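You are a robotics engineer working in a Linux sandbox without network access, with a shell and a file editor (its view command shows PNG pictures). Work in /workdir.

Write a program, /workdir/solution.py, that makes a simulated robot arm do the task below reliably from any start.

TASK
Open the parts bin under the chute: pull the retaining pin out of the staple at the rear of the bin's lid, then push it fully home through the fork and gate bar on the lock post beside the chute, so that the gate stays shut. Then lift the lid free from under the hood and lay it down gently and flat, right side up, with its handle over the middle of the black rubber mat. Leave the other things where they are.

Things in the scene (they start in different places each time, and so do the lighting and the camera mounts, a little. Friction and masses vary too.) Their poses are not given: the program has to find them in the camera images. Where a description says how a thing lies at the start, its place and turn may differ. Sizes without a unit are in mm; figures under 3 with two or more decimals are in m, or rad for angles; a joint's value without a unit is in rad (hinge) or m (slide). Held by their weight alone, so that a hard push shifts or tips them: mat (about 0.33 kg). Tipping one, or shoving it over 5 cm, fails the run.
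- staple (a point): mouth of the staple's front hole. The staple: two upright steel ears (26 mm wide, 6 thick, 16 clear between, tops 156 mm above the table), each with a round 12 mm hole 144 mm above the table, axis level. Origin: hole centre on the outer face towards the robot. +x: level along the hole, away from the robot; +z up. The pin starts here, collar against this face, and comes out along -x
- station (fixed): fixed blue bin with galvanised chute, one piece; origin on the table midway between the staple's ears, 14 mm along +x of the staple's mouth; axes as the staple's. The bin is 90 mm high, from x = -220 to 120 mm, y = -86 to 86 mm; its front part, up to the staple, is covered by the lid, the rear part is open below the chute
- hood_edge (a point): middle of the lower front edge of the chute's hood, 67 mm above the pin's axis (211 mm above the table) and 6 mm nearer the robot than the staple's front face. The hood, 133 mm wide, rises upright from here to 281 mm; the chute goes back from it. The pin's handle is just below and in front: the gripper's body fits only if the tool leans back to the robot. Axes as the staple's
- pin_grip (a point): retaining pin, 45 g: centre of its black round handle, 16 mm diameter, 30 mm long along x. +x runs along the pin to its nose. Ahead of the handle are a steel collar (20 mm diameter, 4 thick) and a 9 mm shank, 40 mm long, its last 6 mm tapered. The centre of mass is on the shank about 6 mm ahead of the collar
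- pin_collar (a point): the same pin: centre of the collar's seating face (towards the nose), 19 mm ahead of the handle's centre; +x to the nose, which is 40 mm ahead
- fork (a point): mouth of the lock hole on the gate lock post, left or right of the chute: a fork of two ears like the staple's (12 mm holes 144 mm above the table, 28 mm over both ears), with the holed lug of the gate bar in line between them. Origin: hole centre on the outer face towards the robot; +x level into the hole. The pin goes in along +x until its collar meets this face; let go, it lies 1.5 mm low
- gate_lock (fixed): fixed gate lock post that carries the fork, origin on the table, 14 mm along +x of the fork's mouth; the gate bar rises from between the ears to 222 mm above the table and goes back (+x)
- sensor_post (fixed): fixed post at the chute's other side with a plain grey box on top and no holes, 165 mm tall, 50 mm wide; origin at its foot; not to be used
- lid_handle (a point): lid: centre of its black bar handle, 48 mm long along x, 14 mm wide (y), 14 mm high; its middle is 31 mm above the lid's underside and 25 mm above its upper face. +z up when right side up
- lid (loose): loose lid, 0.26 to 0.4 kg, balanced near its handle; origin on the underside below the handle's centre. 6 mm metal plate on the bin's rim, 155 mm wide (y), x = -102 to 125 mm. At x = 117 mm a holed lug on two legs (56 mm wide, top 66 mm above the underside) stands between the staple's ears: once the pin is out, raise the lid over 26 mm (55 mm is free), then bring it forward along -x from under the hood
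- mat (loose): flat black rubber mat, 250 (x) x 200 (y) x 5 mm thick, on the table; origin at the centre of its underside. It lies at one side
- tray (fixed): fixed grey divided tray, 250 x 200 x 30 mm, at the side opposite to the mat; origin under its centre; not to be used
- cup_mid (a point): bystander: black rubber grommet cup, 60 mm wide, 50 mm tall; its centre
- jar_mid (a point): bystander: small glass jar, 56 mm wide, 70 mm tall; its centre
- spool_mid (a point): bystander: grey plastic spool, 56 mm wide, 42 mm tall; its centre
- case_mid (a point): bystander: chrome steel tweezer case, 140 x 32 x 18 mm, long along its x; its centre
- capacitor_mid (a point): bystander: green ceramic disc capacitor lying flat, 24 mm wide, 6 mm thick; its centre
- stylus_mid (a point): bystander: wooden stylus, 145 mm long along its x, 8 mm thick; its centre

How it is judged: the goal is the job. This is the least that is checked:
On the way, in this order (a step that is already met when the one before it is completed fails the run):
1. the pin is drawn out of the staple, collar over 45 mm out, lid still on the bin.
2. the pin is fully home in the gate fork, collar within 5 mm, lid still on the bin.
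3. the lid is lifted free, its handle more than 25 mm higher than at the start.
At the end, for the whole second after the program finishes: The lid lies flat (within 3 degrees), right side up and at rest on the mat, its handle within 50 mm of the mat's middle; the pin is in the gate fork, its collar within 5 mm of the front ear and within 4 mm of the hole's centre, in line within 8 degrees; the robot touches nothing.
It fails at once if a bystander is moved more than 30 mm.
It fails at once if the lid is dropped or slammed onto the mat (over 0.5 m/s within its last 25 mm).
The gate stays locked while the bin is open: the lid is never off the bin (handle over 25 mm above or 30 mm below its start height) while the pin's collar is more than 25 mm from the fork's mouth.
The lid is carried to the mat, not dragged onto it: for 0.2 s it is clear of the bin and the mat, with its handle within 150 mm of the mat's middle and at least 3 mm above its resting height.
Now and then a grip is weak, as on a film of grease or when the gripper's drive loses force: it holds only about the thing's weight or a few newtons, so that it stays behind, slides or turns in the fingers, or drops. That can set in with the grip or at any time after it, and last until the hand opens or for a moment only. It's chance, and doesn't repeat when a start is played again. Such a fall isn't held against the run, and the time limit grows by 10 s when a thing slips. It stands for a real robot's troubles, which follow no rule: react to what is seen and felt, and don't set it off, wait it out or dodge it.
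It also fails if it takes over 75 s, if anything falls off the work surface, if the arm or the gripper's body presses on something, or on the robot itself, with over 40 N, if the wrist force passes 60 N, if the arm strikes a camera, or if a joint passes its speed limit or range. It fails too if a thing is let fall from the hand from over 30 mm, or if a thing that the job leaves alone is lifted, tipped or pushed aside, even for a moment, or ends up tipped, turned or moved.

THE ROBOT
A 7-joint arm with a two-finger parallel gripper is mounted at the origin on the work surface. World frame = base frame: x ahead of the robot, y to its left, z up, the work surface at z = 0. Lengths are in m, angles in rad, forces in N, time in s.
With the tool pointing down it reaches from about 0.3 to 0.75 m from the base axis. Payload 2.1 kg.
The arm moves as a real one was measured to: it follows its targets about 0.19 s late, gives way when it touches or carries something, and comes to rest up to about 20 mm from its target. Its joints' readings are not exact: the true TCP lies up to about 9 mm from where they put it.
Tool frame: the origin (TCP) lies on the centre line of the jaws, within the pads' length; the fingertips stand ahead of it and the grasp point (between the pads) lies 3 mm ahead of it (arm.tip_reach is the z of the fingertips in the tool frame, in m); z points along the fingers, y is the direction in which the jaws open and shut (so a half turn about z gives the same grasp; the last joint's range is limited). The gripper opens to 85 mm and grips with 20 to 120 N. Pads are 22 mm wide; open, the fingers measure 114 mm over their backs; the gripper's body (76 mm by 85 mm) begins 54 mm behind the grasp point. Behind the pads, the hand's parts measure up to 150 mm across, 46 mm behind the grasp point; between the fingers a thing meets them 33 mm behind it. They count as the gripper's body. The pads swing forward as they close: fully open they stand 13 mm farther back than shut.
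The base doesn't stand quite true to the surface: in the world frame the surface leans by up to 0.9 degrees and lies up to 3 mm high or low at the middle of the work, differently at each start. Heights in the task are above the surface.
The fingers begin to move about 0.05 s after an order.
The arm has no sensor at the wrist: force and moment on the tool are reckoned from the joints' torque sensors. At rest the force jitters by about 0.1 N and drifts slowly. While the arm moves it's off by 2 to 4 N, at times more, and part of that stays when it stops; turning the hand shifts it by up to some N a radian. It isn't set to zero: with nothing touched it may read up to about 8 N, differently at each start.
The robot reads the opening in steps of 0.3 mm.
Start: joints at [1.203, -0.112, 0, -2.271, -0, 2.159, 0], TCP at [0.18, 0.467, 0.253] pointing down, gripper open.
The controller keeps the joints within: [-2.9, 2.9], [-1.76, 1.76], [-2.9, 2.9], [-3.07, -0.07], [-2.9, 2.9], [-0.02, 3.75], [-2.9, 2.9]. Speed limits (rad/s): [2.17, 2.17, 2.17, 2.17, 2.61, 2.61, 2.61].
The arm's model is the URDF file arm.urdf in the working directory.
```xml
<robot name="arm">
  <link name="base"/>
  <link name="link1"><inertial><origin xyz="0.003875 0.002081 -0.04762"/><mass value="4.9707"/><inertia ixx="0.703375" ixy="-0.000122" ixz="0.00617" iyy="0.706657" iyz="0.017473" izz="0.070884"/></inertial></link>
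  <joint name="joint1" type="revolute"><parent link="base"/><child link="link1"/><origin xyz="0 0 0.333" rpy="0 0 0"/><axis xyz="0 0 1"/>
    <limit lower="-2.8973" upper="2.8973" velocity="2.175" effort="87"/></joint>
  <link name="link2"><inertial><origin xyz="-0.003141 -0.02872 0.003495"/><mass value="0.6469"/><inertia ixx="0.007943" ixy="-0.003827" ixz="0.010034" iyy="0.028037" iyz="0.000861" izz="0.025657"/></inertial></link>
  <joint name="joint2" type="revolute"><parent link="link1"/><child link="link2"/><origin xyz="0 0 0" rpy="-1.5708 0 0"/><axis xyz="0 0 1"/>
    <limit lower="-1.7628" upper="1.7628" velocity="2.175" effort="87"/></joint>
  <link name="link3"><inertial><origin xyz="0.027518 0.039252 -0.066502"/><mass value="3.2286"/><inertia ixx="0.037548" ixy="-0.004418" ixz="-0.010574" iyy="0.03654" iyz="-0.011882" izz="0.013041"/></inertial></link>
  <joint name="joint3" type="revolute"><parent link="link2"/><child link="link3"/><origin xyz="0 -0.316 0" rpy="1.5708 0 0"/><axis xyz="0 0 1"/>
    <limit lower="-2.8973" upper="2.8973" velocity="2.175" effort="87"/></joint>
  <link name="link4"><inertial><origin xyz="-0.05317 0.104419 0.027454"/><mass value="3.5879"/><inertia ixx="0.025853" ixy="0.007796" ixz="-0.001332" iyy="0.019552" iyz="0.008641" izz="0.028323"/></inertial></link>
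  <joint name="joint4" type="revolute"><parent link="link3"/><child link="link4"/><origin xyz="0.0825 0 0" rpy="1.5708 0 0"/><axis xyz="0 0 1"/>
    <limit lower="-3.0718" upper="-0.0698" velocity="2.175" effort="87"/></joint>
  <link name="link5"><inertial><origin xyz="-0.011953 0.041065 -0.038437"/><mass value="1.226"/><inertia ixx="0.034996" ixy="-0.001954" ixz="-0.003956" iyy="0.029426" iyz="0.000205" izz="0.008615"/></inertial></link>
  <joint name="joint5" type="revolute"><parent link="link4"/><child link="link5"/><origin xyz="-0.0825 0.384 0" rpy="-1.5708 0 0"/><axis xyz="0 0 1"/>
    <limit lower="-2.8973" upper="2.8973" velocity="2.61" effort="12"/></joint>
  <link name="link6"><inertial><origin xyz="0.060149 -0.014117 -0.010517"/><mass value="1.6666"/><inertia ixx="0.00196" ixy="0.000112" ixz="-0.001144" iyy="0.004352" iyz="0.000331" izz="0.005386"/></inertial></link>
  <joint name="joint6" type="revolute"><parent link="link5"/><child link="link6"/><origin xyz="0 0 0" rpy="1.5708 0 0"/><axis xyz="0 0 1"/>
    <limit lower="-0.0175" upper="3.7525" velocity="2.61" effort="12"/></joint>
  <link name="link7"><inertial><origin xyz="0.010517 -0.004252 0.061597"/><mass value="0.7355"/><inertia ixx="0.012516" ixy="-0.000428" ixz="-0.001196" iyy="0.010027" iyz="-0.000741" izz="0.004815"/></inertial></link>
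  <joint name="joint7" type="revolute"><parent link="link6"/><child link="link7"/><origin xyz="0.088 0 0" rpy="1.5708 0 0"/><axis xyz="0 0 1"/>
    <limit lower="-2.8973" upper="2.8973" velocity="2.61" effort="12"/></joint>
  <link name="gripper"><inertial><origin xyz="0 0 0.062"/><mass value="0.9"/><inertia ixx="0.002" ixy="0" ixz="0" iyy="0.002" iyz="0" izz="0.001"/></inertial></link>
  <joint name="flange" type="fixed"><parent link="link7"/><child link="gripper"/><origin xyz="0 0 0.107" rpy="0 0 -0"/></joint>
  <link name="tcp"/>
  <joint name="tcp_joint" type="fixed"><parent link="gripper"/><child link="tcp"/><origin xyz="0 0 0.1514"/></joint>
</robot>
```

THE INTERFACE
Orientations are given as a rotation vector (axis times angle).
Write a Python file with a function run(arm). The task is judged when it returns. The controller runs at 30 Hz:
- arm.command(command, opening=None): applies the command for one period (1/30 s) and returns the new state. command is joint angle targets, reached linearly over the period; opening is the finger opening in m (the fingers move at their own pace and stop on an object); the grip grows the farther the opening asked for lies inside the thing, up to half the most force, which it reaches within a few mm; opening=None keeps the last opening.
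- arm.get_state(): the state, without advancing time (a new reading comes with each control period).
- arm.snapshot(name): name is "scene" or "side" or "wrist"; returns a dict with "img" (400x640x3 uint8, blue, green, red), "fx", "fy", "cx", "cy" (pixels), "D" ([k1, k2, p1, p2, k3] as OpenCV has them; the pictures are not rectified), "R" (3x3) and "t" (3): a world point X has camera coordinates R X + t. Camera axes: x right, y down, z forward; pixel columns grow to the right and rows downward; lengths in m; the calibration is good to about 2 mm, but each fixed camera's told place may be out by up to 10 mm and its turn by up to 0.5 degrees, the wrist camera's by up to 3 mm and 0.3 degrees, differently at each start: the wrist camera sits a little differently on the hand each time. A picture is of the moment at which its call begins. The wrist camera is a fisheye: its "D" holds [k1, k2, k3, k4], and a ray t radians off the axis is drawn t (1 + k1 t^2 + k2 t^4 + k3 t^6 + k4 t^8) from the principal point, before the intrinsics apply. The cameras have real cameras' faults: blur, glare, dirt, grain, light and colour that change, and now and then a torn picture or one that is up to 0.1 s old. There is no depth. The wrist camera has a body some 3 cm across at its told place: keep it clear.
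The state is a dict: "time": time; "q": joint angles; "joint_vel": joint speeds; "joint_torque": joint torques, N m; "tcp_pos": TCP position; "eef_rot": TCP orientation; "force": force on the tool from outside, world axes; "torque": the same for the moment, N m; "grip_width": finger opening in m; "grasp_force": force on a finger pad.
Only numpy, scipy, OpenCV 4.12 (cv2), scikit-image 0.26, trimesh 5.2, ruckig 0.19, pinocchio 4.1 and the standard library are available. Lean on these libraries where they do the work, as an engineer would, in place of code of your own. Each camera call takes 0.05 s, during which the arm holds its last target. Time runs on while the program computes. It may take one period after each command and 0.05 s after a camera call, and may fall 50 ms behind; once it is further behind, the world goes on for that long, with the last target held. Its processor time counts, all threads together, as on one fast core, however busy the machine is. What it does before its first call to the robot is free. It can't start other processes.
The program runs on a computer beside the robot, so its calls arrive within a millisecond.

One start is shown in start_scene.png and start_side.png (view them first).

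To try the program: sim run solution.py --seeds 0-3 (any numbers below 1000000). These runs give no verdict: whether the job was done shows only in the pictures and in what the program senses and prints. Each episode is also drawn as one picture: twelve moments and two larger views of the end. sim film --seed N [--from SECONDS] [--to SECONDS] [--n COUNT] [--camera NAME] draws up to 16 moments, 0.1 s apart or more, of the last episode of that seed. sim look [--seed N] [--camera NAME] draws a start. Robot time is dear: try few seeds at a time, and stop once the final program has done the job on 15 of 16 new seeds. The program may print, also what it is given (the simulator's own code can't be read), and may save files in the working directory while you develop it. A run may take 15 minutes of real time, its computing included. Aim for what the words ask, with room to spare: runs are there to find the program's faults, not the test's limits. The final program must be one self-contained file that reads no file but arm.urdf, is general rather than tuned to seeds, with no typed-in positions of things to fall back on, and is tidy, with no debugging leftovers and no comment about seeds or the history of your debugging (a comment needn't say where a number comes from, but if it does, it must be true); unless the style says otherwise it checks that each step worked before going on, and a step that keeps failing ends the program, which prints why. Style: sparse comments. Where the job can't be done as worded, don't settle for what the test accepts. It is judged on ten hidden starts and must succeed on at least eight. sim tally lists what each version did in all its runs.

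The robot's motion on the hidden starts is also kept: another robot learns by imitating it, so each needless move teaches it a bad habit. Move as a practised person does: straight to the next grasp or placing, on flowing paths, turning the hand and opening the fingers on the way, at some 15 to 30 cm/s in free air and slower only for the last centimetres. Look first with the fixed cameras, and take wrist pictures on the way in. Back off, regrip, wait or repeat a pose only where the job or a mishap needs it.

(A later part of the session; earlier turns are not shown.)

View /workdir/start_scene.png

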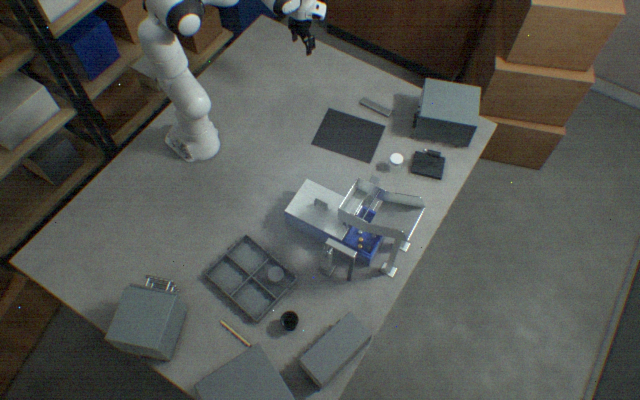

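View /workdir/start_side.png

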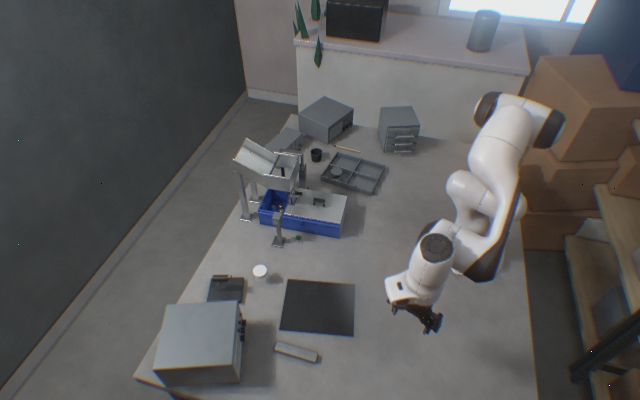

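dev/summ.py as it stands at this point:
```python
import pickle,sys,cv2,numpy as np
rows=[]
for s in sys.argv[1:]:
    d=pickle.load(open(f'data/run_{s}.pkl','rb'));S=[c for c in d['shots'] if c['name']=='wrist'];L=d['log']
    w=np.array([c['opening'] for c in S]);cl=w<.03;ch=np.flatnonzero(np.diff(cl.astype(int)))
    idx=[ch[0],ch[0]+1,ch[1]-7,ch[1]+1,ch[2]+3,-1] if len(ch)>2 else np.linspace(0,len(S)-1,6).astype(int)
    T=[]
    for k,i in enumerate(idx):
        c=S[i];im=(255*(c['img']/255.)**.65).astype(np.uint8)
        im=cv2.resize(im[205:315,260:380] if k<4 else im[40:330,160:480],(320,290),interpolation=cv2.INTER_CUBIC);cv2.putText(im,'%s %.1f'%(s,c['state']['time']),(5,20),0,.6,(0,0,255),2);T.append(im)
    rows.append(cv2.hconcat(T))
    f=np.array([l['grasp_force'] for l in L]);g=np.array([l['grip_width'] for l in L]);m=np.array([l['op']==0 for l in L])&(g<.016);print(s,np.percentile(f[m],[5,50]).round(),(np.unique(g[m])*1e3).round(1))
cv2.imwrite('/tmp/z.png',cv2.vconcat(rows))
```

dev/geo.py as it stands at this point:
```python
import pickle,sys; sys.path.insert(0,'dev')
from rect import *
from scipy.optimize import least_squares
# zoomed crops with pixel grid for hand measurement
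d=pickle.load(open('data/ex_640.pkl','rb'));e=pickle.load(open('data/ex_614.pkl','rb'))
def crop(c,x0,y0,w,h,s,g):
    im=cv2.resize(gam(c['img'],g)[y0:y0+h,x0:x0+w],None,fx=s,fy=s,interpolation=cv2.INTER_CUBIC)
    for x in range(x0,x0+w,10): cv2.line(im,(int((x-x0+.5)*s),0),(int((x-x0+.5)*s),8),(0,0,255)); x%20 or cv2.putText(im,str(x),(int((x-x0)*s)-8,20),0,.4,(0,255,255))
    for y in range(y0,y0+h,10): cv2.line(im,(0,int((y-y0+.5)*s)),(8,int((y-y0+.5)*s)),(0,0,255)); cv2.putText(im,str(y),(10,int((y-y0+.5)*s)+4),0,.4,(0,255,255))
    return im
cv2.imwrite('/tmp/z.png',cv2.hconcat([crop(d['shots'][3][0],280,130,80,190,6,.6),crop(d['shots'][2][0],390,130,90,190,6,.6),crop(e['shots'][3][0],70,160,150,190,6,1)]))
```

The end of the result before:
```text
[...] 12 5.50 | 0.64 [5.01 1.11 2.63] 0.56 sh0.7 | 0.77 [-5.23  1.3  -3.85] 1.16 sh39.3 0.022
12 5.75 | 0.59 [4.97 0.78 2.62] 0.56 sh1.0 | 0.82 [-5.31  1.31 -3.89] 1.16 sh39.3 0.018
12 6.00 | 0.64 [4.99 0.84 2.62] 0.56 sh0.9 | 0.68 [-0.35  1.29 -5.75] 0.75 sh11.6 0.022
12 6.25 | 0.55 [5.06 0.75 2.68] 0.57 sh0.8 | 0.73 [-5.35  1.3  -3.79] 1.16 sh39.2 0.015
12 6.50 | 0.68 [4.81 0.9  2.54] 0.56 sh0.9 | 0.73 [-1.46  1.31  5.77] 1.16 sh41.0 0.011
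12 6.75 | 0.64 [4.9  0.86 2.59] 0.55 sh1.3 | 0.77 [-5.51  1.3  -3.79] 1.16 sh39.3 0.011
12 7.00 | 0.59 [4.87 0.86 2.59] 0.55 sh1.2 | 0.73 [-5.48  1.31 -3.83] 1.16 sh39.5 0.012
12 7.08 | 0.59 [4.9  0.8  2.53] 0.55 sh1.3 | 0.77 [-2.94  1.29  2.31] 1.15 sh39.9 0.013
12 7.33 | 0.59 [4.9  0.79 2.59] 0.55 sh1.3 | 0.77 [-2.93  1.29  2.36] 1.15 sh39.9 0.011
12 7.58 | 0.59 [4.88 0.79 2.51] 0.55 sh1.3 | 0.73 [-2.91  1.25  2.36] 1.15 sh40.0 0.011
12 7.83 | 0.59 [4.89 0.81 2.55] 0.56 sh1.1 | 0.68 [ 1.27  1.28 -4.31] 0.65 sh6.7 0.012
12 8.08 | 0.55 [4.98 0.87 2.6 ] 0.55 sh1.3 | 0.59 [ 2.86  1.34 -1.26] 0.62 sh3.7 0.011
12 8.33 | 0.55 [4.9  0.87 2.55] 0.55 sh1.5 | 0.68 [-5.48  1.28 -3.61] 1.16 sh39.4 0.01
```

```bash
cd /workdir && cat > dev/cache.py <<'P'
import pickle,sys,glob
exec(open('solution.py').read())
out={}
for s in [4,5,6,7,8,9,10,11,12,13,20,21,22,23,24]+[int(a) for a in sys.argv[1:]]:
    D=pickle.load(open(f'data/run_{s}.pkl','rb'));S=D['shots'];tr=Tracker(find_station(S[:2]));held=None;H=[None];C=[]
    for c in S[2:]:
        c['edges']=edge_image(c['img'])
        st=c['state'];r=Rotation.from_rotvec(st['eef_rot']).as_matrix();H[0]=c['hand']=(r,st['tcp_pos']+.012*r[:,2])
        if c['opening']<.03: tr.parts.discard(PIN)
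        elif held is not None: break
        if held is None: tr.update(c)
        if c['opening']<.03:
            if held is None:
                th=Thing(PIN_HELD,PIN_HOME,parent=tr.frame);g=between_pads(th.at(*th.pose(),lambda:H[0]));held=(g.origin,g.rot)
            C.append(c)
    out[s]=(held,C)
pickle.dump(out,open('/tmp/held.pkl','wb'))
T=[]
for s,(h,C) in out.items():
    T.append(np.vstack([cv2.resize((255*(C[i]['img'][210:310,298:342]/255.)**.6).astype(np.uint8),None,fx=3,fy=3,interpolation=cv2.INTER_CUBIC) for i in (0,len(C)//3,len(C)*6//10,-2)]))
cv2.imwrite('/tmp/z.png',np.hstack(T))
P
python dev/cache.py
```

View /tmp/z.png

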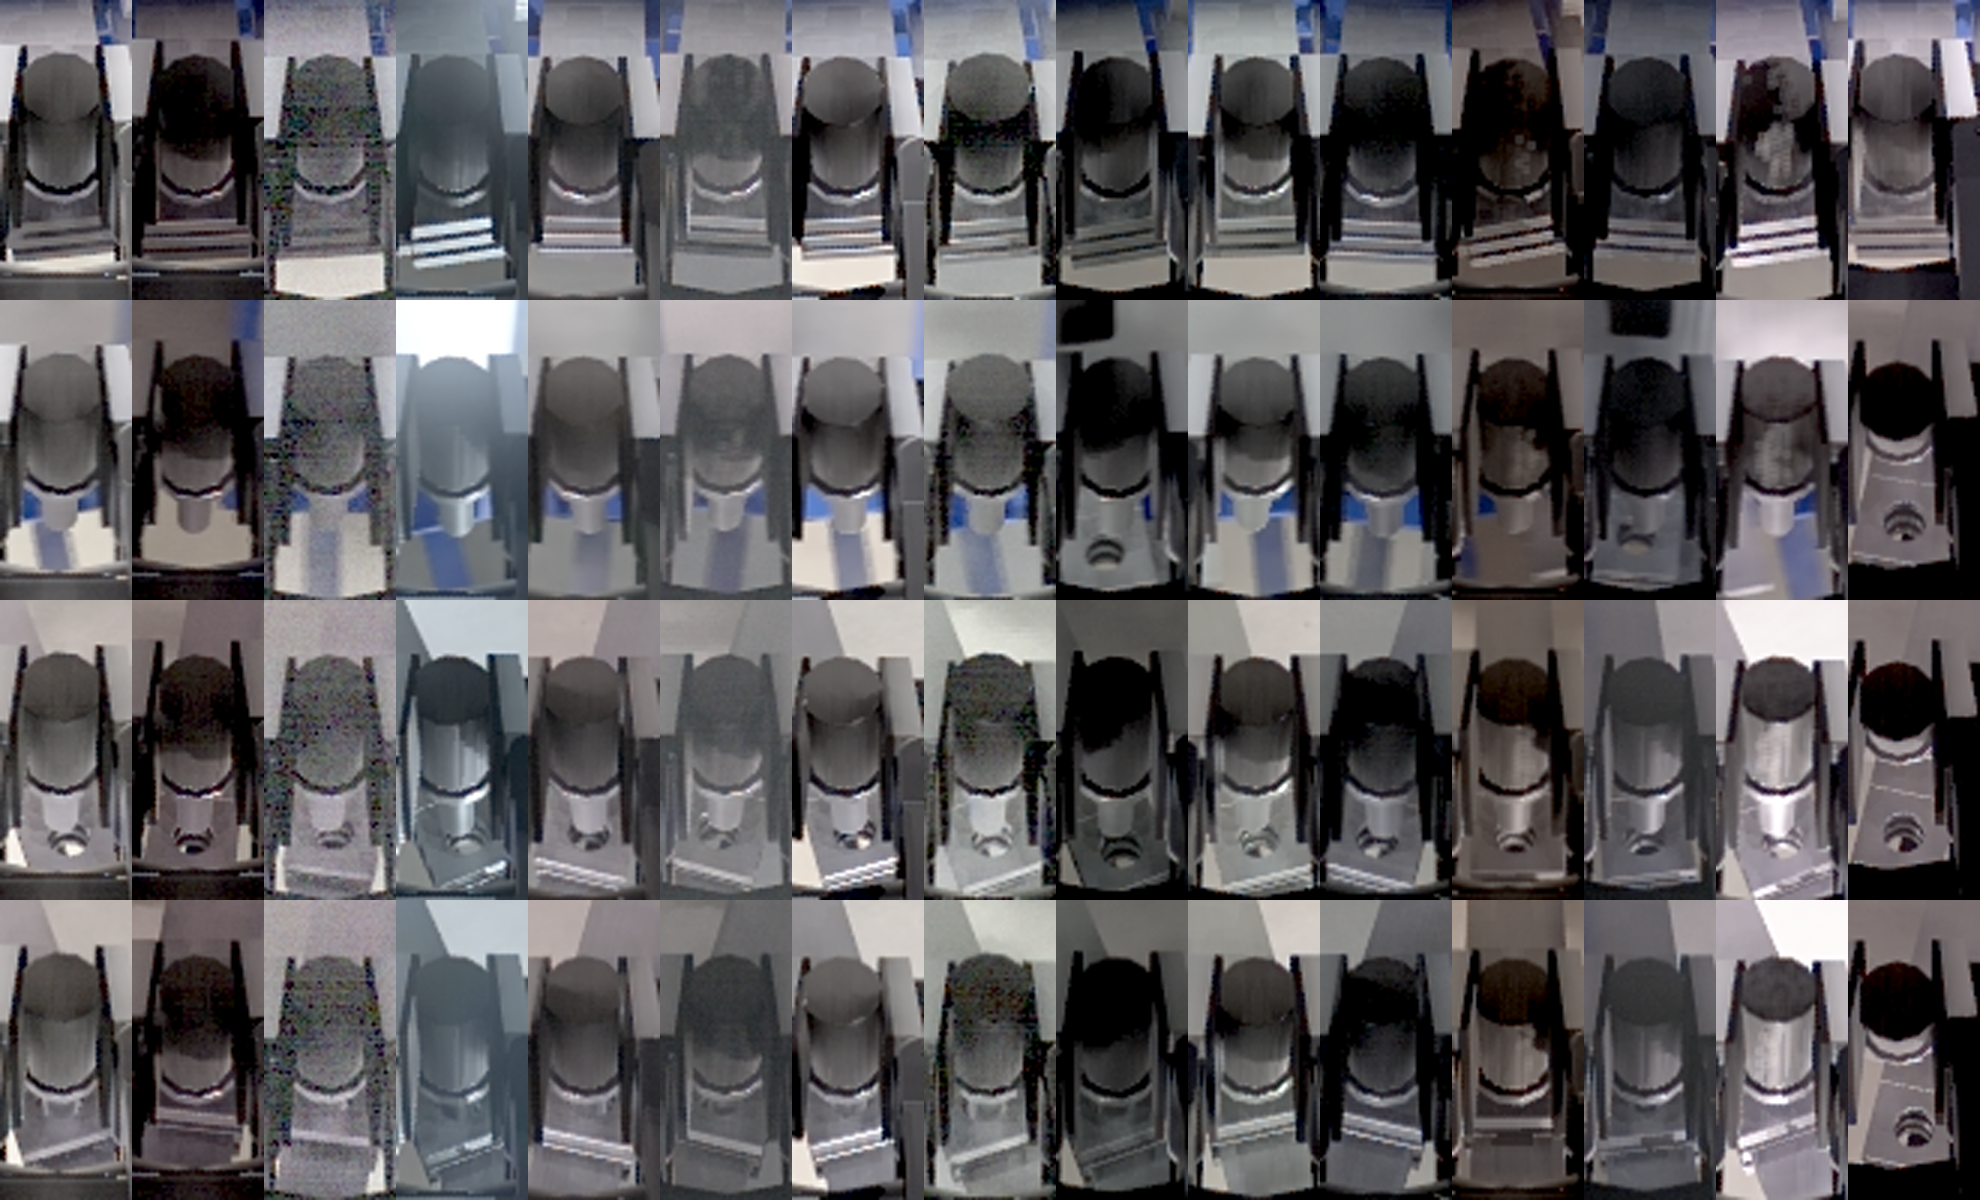

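```bash
cd /workdir && cat > /tmp/new.py <<'P'
def held_pin_marks(cam, bright, rots, origins):
    """From -1 to 1: is there a dark disc at the handle's end, and a dark ring at the collar?"""
    far, near = (-2.5, -.64), (.6, 2.54)
    rings = [arc(-15, 0, 6.5, 9, *far), arc(-15, 0, 9.5, 9, *far),
             arc(12, 0, 8, 9, *near), arc(15, 0, 9, 9, *near), arc(18, 0, 10, 9, *near)]
    turned = rots @ roll_to_camera(cam, rots, origins)
    uv = project(cam, np.vstack(rings)[:, :3] @ turned.transpose(0, 2, 1) + origins[:, None])
    disc, behind, handle, ring, rim = sample(bright, uv).reshape(-1, 5, 9).transpose(1, 0, 2)
    return np.tanh((behind - disc) / .6).mean(1), np.tanh((np.minimum(handle, rim) - ring) / .3).mean(1)


def find_held_pin(cam, pin):
    """The pin as it has turned and shifted between the pads, and how clearly it shows."""
    bright = np.log(cv2.GaussianBlur(cam["img"], (0, 0), .6).sum(2, dtype=np.float32) + 24)
    rot, origin = pin.pose()
    across = np.cross(rot[:, 1], origin - eye(cam))
    across /= np.linalg.norm(across)
    for steps in (grid(np.arange(-20, 21) * .03, np.arange(-10, 11) * .0007), grid(np.arange(-5, 6) * .008, np.arange(-4, 5) * .0002)):
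        rots = rot @ Rotation.from_rotvec(np.outer(steps[:, 0], [0, 1, 0])).as_matrix()
        origins = origin + steps[:, 1:] * across
        disc, ring = held_pin_marks(cam, bright, rots, origins)
        best = np.argmax(disc + ring)
        rot, origin = rots[best], origins[best]
    return pin.at(rot, origin), disc[best], ring[best]
P
cat > dev/t10.py <<'P'
import pickle,time
exec(open('solution.py').read());exec(open('/tmp/new.py').read())
for s,(h,C) in pickle.load(open('/tmp/held.pkl','rb')).items():
    H=[C[0]['hand']];g=between_pads(Thing(PIN_HELD,*h,lambda:H[0]));seen,sh=g.fit(C[0],[.0007, .002, .0005, 0, .01, 0],held=True);held=between_pads(seen);o=[]
    for c in C:
        H[0]=c['hand'];t=time.time();p,a,b=find_held_pin(c,held);t=time.time()-t
        o.append((lean_of(p)-lean_of(held),shift_between(p,held,.059)*1e3,a,b))
    o=np.array(o);print(s,round(t,3))
    for k,f in enumerate(('%5.2f','%5.1f','%5.2f','%5.2f')): print('   ',*[f%v for v in o[:,k]])
P
python dev/t10.py
```

```text
4 0.009
     0.05  0.07 -0.31  0.06  0.05  0.05  0.05  0.05  0.04  0.04  0.05  0.04  0.04  0.04  0.04  0.05
      3.5   4.3  15.3   3.8   3.2   3.2   3.2   3.2   2.7   2.7   3.5   2.7   2.7   2.7   2.7   3.2
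     0.72  0.74  0.76  0.90  0.75  0.58  0.74  0.76  0.78  0.77  0.75  0.73  0.73  0.71  0.71  0.70
     1.00  1.00  0.90  0.96  0.98  0.98  0.99  0.95  0.98  0.98  0.99  0.98  0.98  0.99  0.99  0.98
5 0.009
     0.07  0.08  0.08  0.08  0.08  0.07  0.07  0.07  0.07  0.07  0.07  0.08  0.07  0.07  0.07  0.08  0.07  0.07
      4.5   5.0   5.0   5.0   5.0   4.7   4.5   4.5   4.1   4.1   4.1   4.8   4.5   4.5   4.5   5.0   4.3   4.3
     0.95  0.95  0.92  0.98  0.89  0.86  0.89  0.88  0.85  0.88  0.87  0.87  0.84  0.85  0.76  0.76  0.80  0.78
     0.96  0.96  0.89  0.93  0.92  0.87  0.92  0.90  0.89  0.89  0.89  0.93  0.91  0.92  0.91  0.88  0.91  0.96
6 0.012
     0.05  0.04  0.06  0.05  0.03  0.05  0.04  0.05  0.06  0.05  0.07  0.05  0.05  0.05  0.05  0.05
      3.7   3.0   4.2   3.4   2.5   3.4   2.9   3.7   4.1   3.7   4.5   3.7   3.6   3.4   3.7   3.7
     0.77  0.76  0.67  0.89  0.77  0.61  0.67  0.74  0.76  0.75  0.74  0.77  0.73  0.75  0.72  0.65
     0.83  0.88  0.76  0.84  0.87  0.91  0.90  0.78  0.91  0.93  0.93  0.90  0.90  0.91  0.85  0.89
7 0.008
     0.01  0.02 -0.31  0.03  0.03  0.04  0.04  0.04  0.05  0.01  0.01  0.03  0.02  0.03  0.01  0.02
      0.8   1.3  15.9   1.8   1.8   2.2   2.2   2.2   3.0   1.0   1.0   1.8   1.5   1.8   1.0   1.5
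     0.62  0.62  0.50  0.75  0.74  0.74  0.79  0.67  0.90  0.84  0.87  0.84  0.82  0.82  0.69  0.81
     0.61  0.68  0.59  0.66  0.74  0.74  0.72  0.74  0.81  0.83  0.84  0.82  0.80  0.75  0.57  0.70
8 0.009
     0.06  0.07 -0.28  0.08  0.06  0.08  0.06  0.05  0.06  0.06  0.06  0.05  0.06  0.06  0.04  0.05
      4.0   4.5  13.6   4.9   4.0   4.8   4.1   3.6   4.1   4.0   4.1   3.6   4.1   4.1   3.2   3.6
     0.69  0.67  0.78  0.79  0.66  0.66  0.65  0.61  0.71  0.68  0.69  0.69  0.68  0.67  0.64  0.60
     0.67  0.63  0.34  0.61  0.75  0.77  0.80  0.85  0.88  0.90  0.92  0.91  0.82  0.90  0.92  0.91
9 0.008
     0.08  0.08 -0.35  0.08  0.08  0.08  0.08  0.07  0.08  0.08  0.07  0.08  0.08  0.07  0.07  0.07
      5.4   5.4  17.5   5.4   4.9   5.4   5.4   4.7   5.4   5.4   4.7   5.4   5.4   4.7   4.7   4.7
     0.73  0.73  0.72  0.83  0.77  0.76  0.61  0.65  0.70  0.69  0.70  0.70  0.70  0.71  0.69  0.67
     0.73  0.76  0.60  0.70  0.73  0.76  0.77  0.73  0.71  0.70  0.77  0.75  0.79  0.75  0.75  0.77
10 0.009
     0.05  0.05 -0.37  0.05  0.05  0.06  0.07  0.04  0.07  0.06  0.07  0.07  0.07  0.06  0.07  0.01
      3.2   3.2  18.5   3.6   3.5   3.9   4.1   2.7   4.1   3.6   4.1   4.1   4.1   3.7   4.1   1.2
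     0.69  0.68  0.78  0.74  0.76  0.60  0.60  0.54  0.65  0.63  0.63  0.62  0.62  0.58  0.52  0.48
     0.76  0.74  0.46  0.60  0.72  0.74  0.77  0.82  0.79  0.78  0.79  0.78  0.76  0.80  0.75  0.78
11 0.008
     0.05  0.05 -0.25  0.06  0.04  0.05  0.05  0.02  0.04  0.02  0.04  0.02  0.03  0.03  0.03  0.05
      3.2   3.6  12.0   4.0   2.7   3.2   3.2   1.9   2.5   1.4   2.7   1.9   2.0   2.0   2.0   3.5
     0.90  0.88  0.77  0.97  0.92  0.80  0.95  0.96  0.99  0.99  0.99  0.99  0.99  0.99  0.97  0.97
     0.89  0.85  0.51  0.56  0.75  0.96  0.97  0.95  0.97  0.94  0.93  0.96  0.91  0.87  0.88  0.97
12 0.008
     0.08  0.09  0.08  0.09  0.07  0.09  0.10  0.08  0.08  0.09  0.07  0.10  0.08  0.04  0.07  0.08  0.08
      5.0   5.5   5.1   5.5   4.7   5.4   6.3   5.1   4.9   5.6   4.5   5.8   5.1   3.2   4.5   5.1   5.3
     0.97  0.97  0.97  0.91  0.95  0.88  0.87  0.92  0.94  0.93  0.93  0.93  0.92  0.89  0.91  0.92  0.92
     0.98  0.97  0.98  0.98  0.99  0.99  0.99  0.99  0.99  0.99  0.99  0.98  0.98  0.98  0.99  0.96  0.94
13 0.009
     0.10  0.10  0.10  0.10  0.07  0.10  0.08  0.10  0.10  0.10  0.09  0.08  0.08  0.09  0.10  0.08  0.07  0.08
      6.0   6.0   6.0   5.8   4.5   6.0   5.2   6.0   6.0   5.8   5.3   5.0   5.0   5.3   5.8   5.0   4.5   5.0
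     0.86  0.87  0.85  0.87  0.91  0.90  0.73  0.86  0.85  0.84  0.83  0.84  0.81  0.81  0.80  0.78  0.78  0.78
     0.90  0.90  0.90  0.86  0.87  0.90  0.91  0.91  0.89  0.94  0.94  0.93  0.93  0.91  0.90  0.92  0.91  0.89
20 0.009
     0.11  0.10  0.10  0.10  0.10  0.09  0.08  0.09  0.06  0.09  0.11  0.10  0.09  0.11  0.10  0.10  0.08  0.05
      6.6   5.8   5.8   6.3   6.3   5.4   5.2   5.4   4.0   5.4   6.6   5.8   5.4   6.6   5.8   5.8   5.2   3.7
     0.83  0.86  0.87  0.84  0.96  0.89  0.81  0.78  0.84  0.92  0.94  0.96  0.95  0.96  0.94  0.92  0.89  0.87
     0.77  0.77  0.76  0.49  0.58  0.74  0.78  0.88  0.89  0.86  0.82  0.80  0.85  0.91  0.86  0.83  0.86  0.86
21 0.008
     0.07  0.08  0.09  0.07  0.02  0.06  0.09  0.09  0.08  0.08  0.08  0.09  0.10  0.08  0.08  0.08 -0.22 -0.16
      4.5   4.8   5.3   4.3   2.1   3.8   5.3   5.3   4.5   4.8   4.5   5.2   5.7   5.0   4.8   4.8  14.8  11.2
     0.63  0.65  0.68  0.61  0.80  0.93  0.91  0.88  0.90  0.85  0.84  0.86  0.85  0.84  0.83  0.80  0.77  0.75
     0.35  0.41  0.64  0.67  0.66  0.68  0.69  0.69  0.75  0.64  0.68  0.69  0.68  0.67  0.58  0.59  0.72  0.60
22 0.009
     0.06  0.06  0.07  0.07  0.05  0.08  0.07  0.08  0.07  0.07  0.07  0.06  0.07  0.07  0.07  0.07  0.05
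      3.8   3.8   4.5   4.5   3.6   4.8   4.4   4.8   4.1   4.4   4.1   3.6   4.1   4.1   4.5   4.1   3.2
     0.85  0.85  0.85  0.86  0.92  0.91  0.87  0.85  0.81  0.73  0.77  0.72  0.73  0.75  0.70  0.71  0.63
     0.83  0.83  0.85  0.87  0.90  0.94  0.98  0.95  0.93  0.88  0.91  0.90  0.88  0.90  0.89  0.90  0.91
23 0.008
     0.06  0.06  0.08  0.08  0.08  0.06  0.07  0.08  0.06  0.08  0.07  0.07  0.07  0.06  0.07  0.05  0.07  0.06
      3.8   4.0   4.9   4.9   4.9   4.0   4.6   4.9   4.0   4.9   4.5   4.7   4.5   4.0   4.3   3.5   4.3   3.6
     0.95  0.94  0.95  0.90  0.95  0.94  0.94  0.92  0.95  0.95  0.96  0.96  0.94  0.94  0.93  0.94  0.95  0.94
     0.83  0.84  0.85  0.82  0.81  0.87  0.93  0.89  0.97  0.95  0.96  0.96  0.96  0.96  0.96  0.96  0.96  0.95
24 0.008
     0.07  0.07  0.08  0.34 -0.45 -0.54 -0.48 -0.29 -0.44 -0.46 -0.43 -0.23  0.46 -0.17 -0.29 -0.25  0.49  0.46  0.46  0.46 -0.25
      4.5   4.5   5.1  21.7  29.6  35.2  31.8  20.9  28.6  30.0  28.9  17.3  29.3  13.5  20.2  17.9  30.9  29.3  29.3  29.3  18.4
     0.76  0.77  0.84  0.84  0.76  0.70  0.72  0.81  0.73  0.73  0.76  0.83  0.98  0.87  0.76  0.77  0.93  0.98  0.98  0.98  0.84
     0.71  0.70  0.77  0.20  0.09  0.27  0.13  0.11  0.25  0.23  0.20  0.19 -0.05  0.05  0.26  0.18 -0.07 -0.10 -0.05 -0.04  0.11
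```

```bash
cd /workdir && cat > /tmp/new.py <<'P'
PIN_MARKS = np.vstack([arc(-15, 0, 8, 11, -2.5, -.64), arc(15, 0, 9, 11, .55, 2.59)])[:, :3]

def find_held_pin(cam, pin):
    """The pin as it has turned and shifted between the pads, and how clearly it shows.

    Its marks are the upper edge of the handle's dark end and the dark ring of the collar's back.
    """
    bright = np.log(cv2.GaussianBlur(cam["img"], (0, 0), .6).sum(2, dtype=np.float32) + 24)
    disc = np.tanh(-cv2.Sobel(bright, -1, 0, 1) / 4)
    ring = np.tanh(cv2.morphologyEx(bright, cv2.MORPH_BLACKHAT, np.ones((5, 1))) / .4)
    marks = cv2.GaussianBlur(np.dstack([disc, ring - cv2.blur(ring, (1, 11))]), (3, 3), .7)
    rot, origin = pin.pose()
    across = np.cross(rot[:, 1], origin - eye(cam))
    across /= np.linalg.norm(across)
    for step, count in ((.03, 20), (.008, 5)):
        turns, shifts = step * grid(np.arange(-count, count + 1), np.arange(-count, count + 1) * .015).T
        rots = rot @ Rotation.from_rotvec(np.outer(turns, [0, 1, 0])).as_matrix()
        origins = origin + np.outer(shifts, across)
        turned = rots @ roll_to_camera(cam, rots, origins)
        values = sample(marks, project(cam, PIN_MARKS @ turned.transpose(0, 2, 1) + origins[:, None]))
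        disc, ring = values[:, :11, 0].mean(1), values[:, 11:, 1].mean(1)
        best = np.argmax(disc + ring)
        rot, origin = rots[best], origins[best]
    return pin.at(rot, origin), disc[best], ring[best]
P
python dev/t10.py
```

```text
4 0.013
     0.05  0.05 -0.32  0.06  0.05  0.05  0.05  0.05  0.05  0.05  0.05  0.05  0.05  0.05  0.05  0.05
      3.5   3.5  15.8   3.8   3.5   3.5   3.1   3.5   3.5   3.1   3.1   3.5   3.5   3.5   3.5   3.5
     0.41  0.41  0.48  0.61  0.55  0.30  0.42  0.44  0.53  0.51  0.52  0.50  0.48  0.47  0.47  0.45
     0.53  0.52  0.44  0.48  0.49  0.50  0.51  0.49  0.49  0.49  0.49  0.49  0.48  0.51  0.50  0.50
5 0.012
     0.05  0.06 -0.32  0.06  0.05  0.05  0.05  0.05  0.05  0.05  0.05  0.06  0.05  0.06  0.05  0.05  0.07  0.06
      3.4   3.8  15.9   3.7   3.4   3.4   3.4   3.4   3.4   3.4   3.4   3.7   3.3   3.7   3.4   3.4   4.4   3.9
     0.59  0.60  0.62  0.74  0.65  0.52  0.54  0.53  0.54  0.57  0.54  0.56  0.54  0.54  0.48  0.46  0.47  0.48
     0.46  0.47  0.41  0.48  0.50  0.50  0.49  0.47  0.46  0.47  0.48  0.48  0.45  0.46  0.45  0.42  0.35  0.38
6 0.011
     0.05  0.06 -0.40  0.07  0.07  0.05  0.05  0.07  0.07  0.07  0.07  0.06  0.06  0.07  0.06  0.07
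      3.6   3.9  20.3   4.3   4.4   3.6   3.6   4.4   4.4   4.4   4.4   3.9   3.9   4.4   4.1   4.4
     0.46  0.44  0.44  0.60  0.52  0.30  0.35  0.39  0.42  0.43  0.40  0.42  0.42  0.38  0.38  0.33
     0.43  0.43  0.35  0.38  0.42  0.43  0.43  0.41  0.44  0.46  0.45  0.43  0.44  0.41  0.43  0.44
7 0.011
     0.03  0.04 -0.32  0.04  0.04  0.05  0.04  0.04  0.05  0.04  0.05  0.05  0.05  0.05  0.03  0.05
      1.7   2.2  16.6   2.2   2.2   2.6   2.2   2.2   2.6   2.1   2.6   2.6   2.6   2.6   1.8   2.6
     0.26  0.26  0.25  0.36  0.40  0.38  0.43  0.32  0.66  0.63  0.65  0.64  0.61  0.58  0.37  0.51
     0.34  0.39  0.29  0.31  0.35  0.37  0.40  0.43  0.46  0.48  0.48  0.47  0.46  0.43  0.30  0.36
8 0.011
     0.08  0.08 -0.28  0.10  0.08  0.07  0.07  0.07  0.07  0.07  0.08  0.08  0.08  0.08  0.08  0.08
      5.2   5.2  13.8   6.1   5.2   4.8   4.8   4.8   4.8   4.8   4.9   4.9   4.9   4.9   4.9   4.9
     0.43  0.42  0.47  0.50  0.42  0.37  0.42  0.36  0.46  0.44  0.46  0.45  0.43  0.42  0.39  0.34
     0.34  0.33  0.24  0.28  0.34  0.38  0.40  0.41  0.43  0.45  0.46  0.45  0.42  0.45  0.45  0.46
9 0.011
     0.08  0.08 -0.35  0.09  0.08  0.08  0.08  0.08  0.09  0.08  0.08  0.08  0.09  0.08  0.08  0.08
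      5.2   5.4  17.4   5.7   5.4   5.4   5.4   5.4   5.7   5.4   5.4   5.4   5.7   5.4   5.4   5.4
     0.41  0.40  0.42  0.52  0.47  0.44  0.30  0.31  0.38  0.38  0.39  0.39  0.39  0.39  0.38  0.34
     0.36  0.37  0.33  0.36  0.37  0.38  0.38  0.37  0.36  0.36  0.39  0.38  0.40  0.37  0.37  0.38
10 0.012
     0.07  0.08 -0.38  0.08  0.08  0.08  0.08  0.06  0.08  0.08  0.07  0.08  0.07  0.07  0.07  0.07
      4.3   4.7  19.4   5.1   4.7   4.7   4.7   3.8   4.7   4.6   4.1   4.6   4.5   4.5   4.5   4.3
     0.41  0.40  0.49  0.47  0.48  0.32  0.30  0.28  0.42  0.39  0.41  0.40  0.37  0.35  0.29  0.23
     0.42  0.41  0.36  0.37  0.41  0.41  0.42  0.43  0.42  0.45  0.46  0.45  0.42  0.45  0.43  0.44
11 0.011
     0.06  0.06 -0.26  0.07  0.05  0.05  0.05  0.05  0.05  0.04  0.04  0.04  0.04  0.04  0.04  0.06
      3.9   3.9  12.6   4.3   3.4   3.4   3.4   3.4   3.2   2.8   2.8   2.8   2.7   2.8   2.8   3.8
     0.47  0.45  0.41  0.58  0.52  0.38  0.58  0.59  0.72  0.72  0.73  0.73  0.71  0.69  0.64  0.62
     0.44  0.42  0.32  0.29  0.38  0.48  0.48  0.48  0.50  0.50  0.52  0.51  0.47  0.48  0.46  0.48
12 0.012
     0.07  0.08  0.07  0.08  0.07  0.08  0.08  0.08  0.07  0.07  0.07  0.08  0.07  0.07  0.07  0.07  0.07
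      4.3   4.8   4.3   5.1   4.6   5.1   4.8   4.8   4.4   4.3   4.4   4.8   4.3   4.4   4.3   4.3   4.3
     0.60  0.62  0.62  0.49  0.64  0.63  0.55  0.61  0.65  0.66  0.66  0.68  0.66  0.66  0.66  0.67  0.64
     0.47  0.44  0.47  0.48  0.50  0.52  0.52  0.51  0.51  0.52  0.52  0.50  0.49  0.50  0.52  0.48  0.49
13 0.012
     0.08  0.08  0.08  0.08  0.08  0.08  0.08  0.08  0.08  0.08  0.08  0.08  0.08  0.08  0.08  0.08  0.08  0.08
      4.8   4.8   4.8   5.1   4.8   5.1   4.8   4.8   5.1   5.1   4.7   5.1   5.1   5.3   5.1   5.1   5.3   5.1
     0.55  0.55  0.55  0.50  0.58  0.61  0.40  0.58  0.59  0.64  0.63  0.62  0.62  0.62  0.60  0.57  0.54  0.53
     0.49  0.49  0.49  0.47  0.48  0.51  0.51  0.52  0.52  0.53  0.53  0.52  0.52  0.52  0.51  0.51  0.50  0.47
20 0.011
     0.08  0.08  0.08 -0.43  0.09  0.09  0.08  0.08  0.08  0.08  0.08  0.08  0.08  0.08  0.09  0.08  0.07  0.07
      5.2   5.2   5.4  21.6   5.6   5.7   5.2   5.2   5.2   5.2   5.2   5.2   5.2   5.2   5.7   5.2   4.9   4.5
     0.52  0.53  0.52  0.54  0.68  0.67  0.55  0.48  0.54  0.68  0.67  0.68  0.68  0.66  0.64  0.59  0.55  0.51
     0.35  0.35  0.36  0.23  0.31  0.34  0.37  0.43  0.44  0.47  0.46  0.45  0.46  0.46  0.43  0.43  0.42  0.39
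21 0.012
     0.08  0.08  0.08  0.08  0.05  0.08  0.07  0.07  0.07  0.07  0.06  0.06  0.07  0.07  0.07  0.07  0.08  0.07
      4.6   4.6   5.2   4.8   3.5   5.2   4.0   4.5   4.0   4.0   3.5   3.5   4.0   4.0   4.0   4.0   4.6   4.0
     0.49  0.50  0.50  0.41  0.51  0.65  0.57  0.63  0.65  0.55  0.54  0.56  0.56  0.55  0.53  0.50  0.50  0.47
     0.26  0.28  0.31  0.34  0.34  0.35  0.38  0.38  0.44  0.41  0.43  0.44  0.44  0.43  0.39  0.39  0.36  0.35
22 0.011
     0.07  0.07  0.08  0.08  0.08  0.07  0.07  0.06  0.06  0.06  0.05  0.06  0.05  0.06  0.07  0.07  0.07
      4.3   4.3   4.8   4.8   4.8   4.2   4.3   3.6   3.8   3.6   3.3   3.6   3.2   3.7   4.3   4.3   4.3
     0.51  0.50  0.50  0.45  0.54  0.62  0.60  0.50  0.50  0.40  0.40  0.37  0.38  0.38  0.33  0.32  0.29
     0.42  0.41  0.43  0.43  0.47  0.46  0.48  0.46  0.43  0.41  0.43  0.42  0.41  0.43  0.43  0.41  0.42
23 0.011
     0.08  0.08  0.09  0.10  0.09  0.08  0.08  0.08  0.08  0.08  0.08  0.08  0.08  0.07  0.08  0.08  0.08  0.08
      5.1   5.1   5.5   6.0   5.6   5.1   5.1   5.2   4.8   5.0   5.1   5.1   5.1   4.6   5.1   5.1   5.1   4.8
     0.53  0.53  0.52  0.46  0.59  0.60  0.63  0.62  0.58  0.70  0.69  0.71  0.70  0.66  0.65  0.64  0.62  0.59
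     0.45  0.45  0.44  0.46  0.44  0.46  0.47  0.46  0.51  0.50  0.49  0.49  0.50  0.50  0.50  0.49  0.50  0.50
24 0.011
     0.08  0.08  0.08  0.33  0.43  0.43  0.43  0.44  0.43  0.43  0.44  0.44  0.44  0.44  0.43  0.43  0.44  0.43  0.44  0.43  0.44
      4.8   4.7   5.0  21.1  27.9  27.9  27.9  28.4  27.9  28.0  28.7  28.4  28.2  28.4  27.9  27.9  28.2  27.9  28.2  27.9  28.2
     0.46  0.46  0.55  0.65  0.63  0.63  0.63  0.63  0.63  0.62  0.63  0.65  0.65  0.63  0.62  0.62  0.64  0.63  0.64  0.64  0.64
     0.37  0.37  0.48  0.37  0.25  0.26  0.25  0.22  0.27  0.28  0.18  0.28  0.27  0.22  0.25  0.25  0.20  0.25  0.28  0.29  0.26
```

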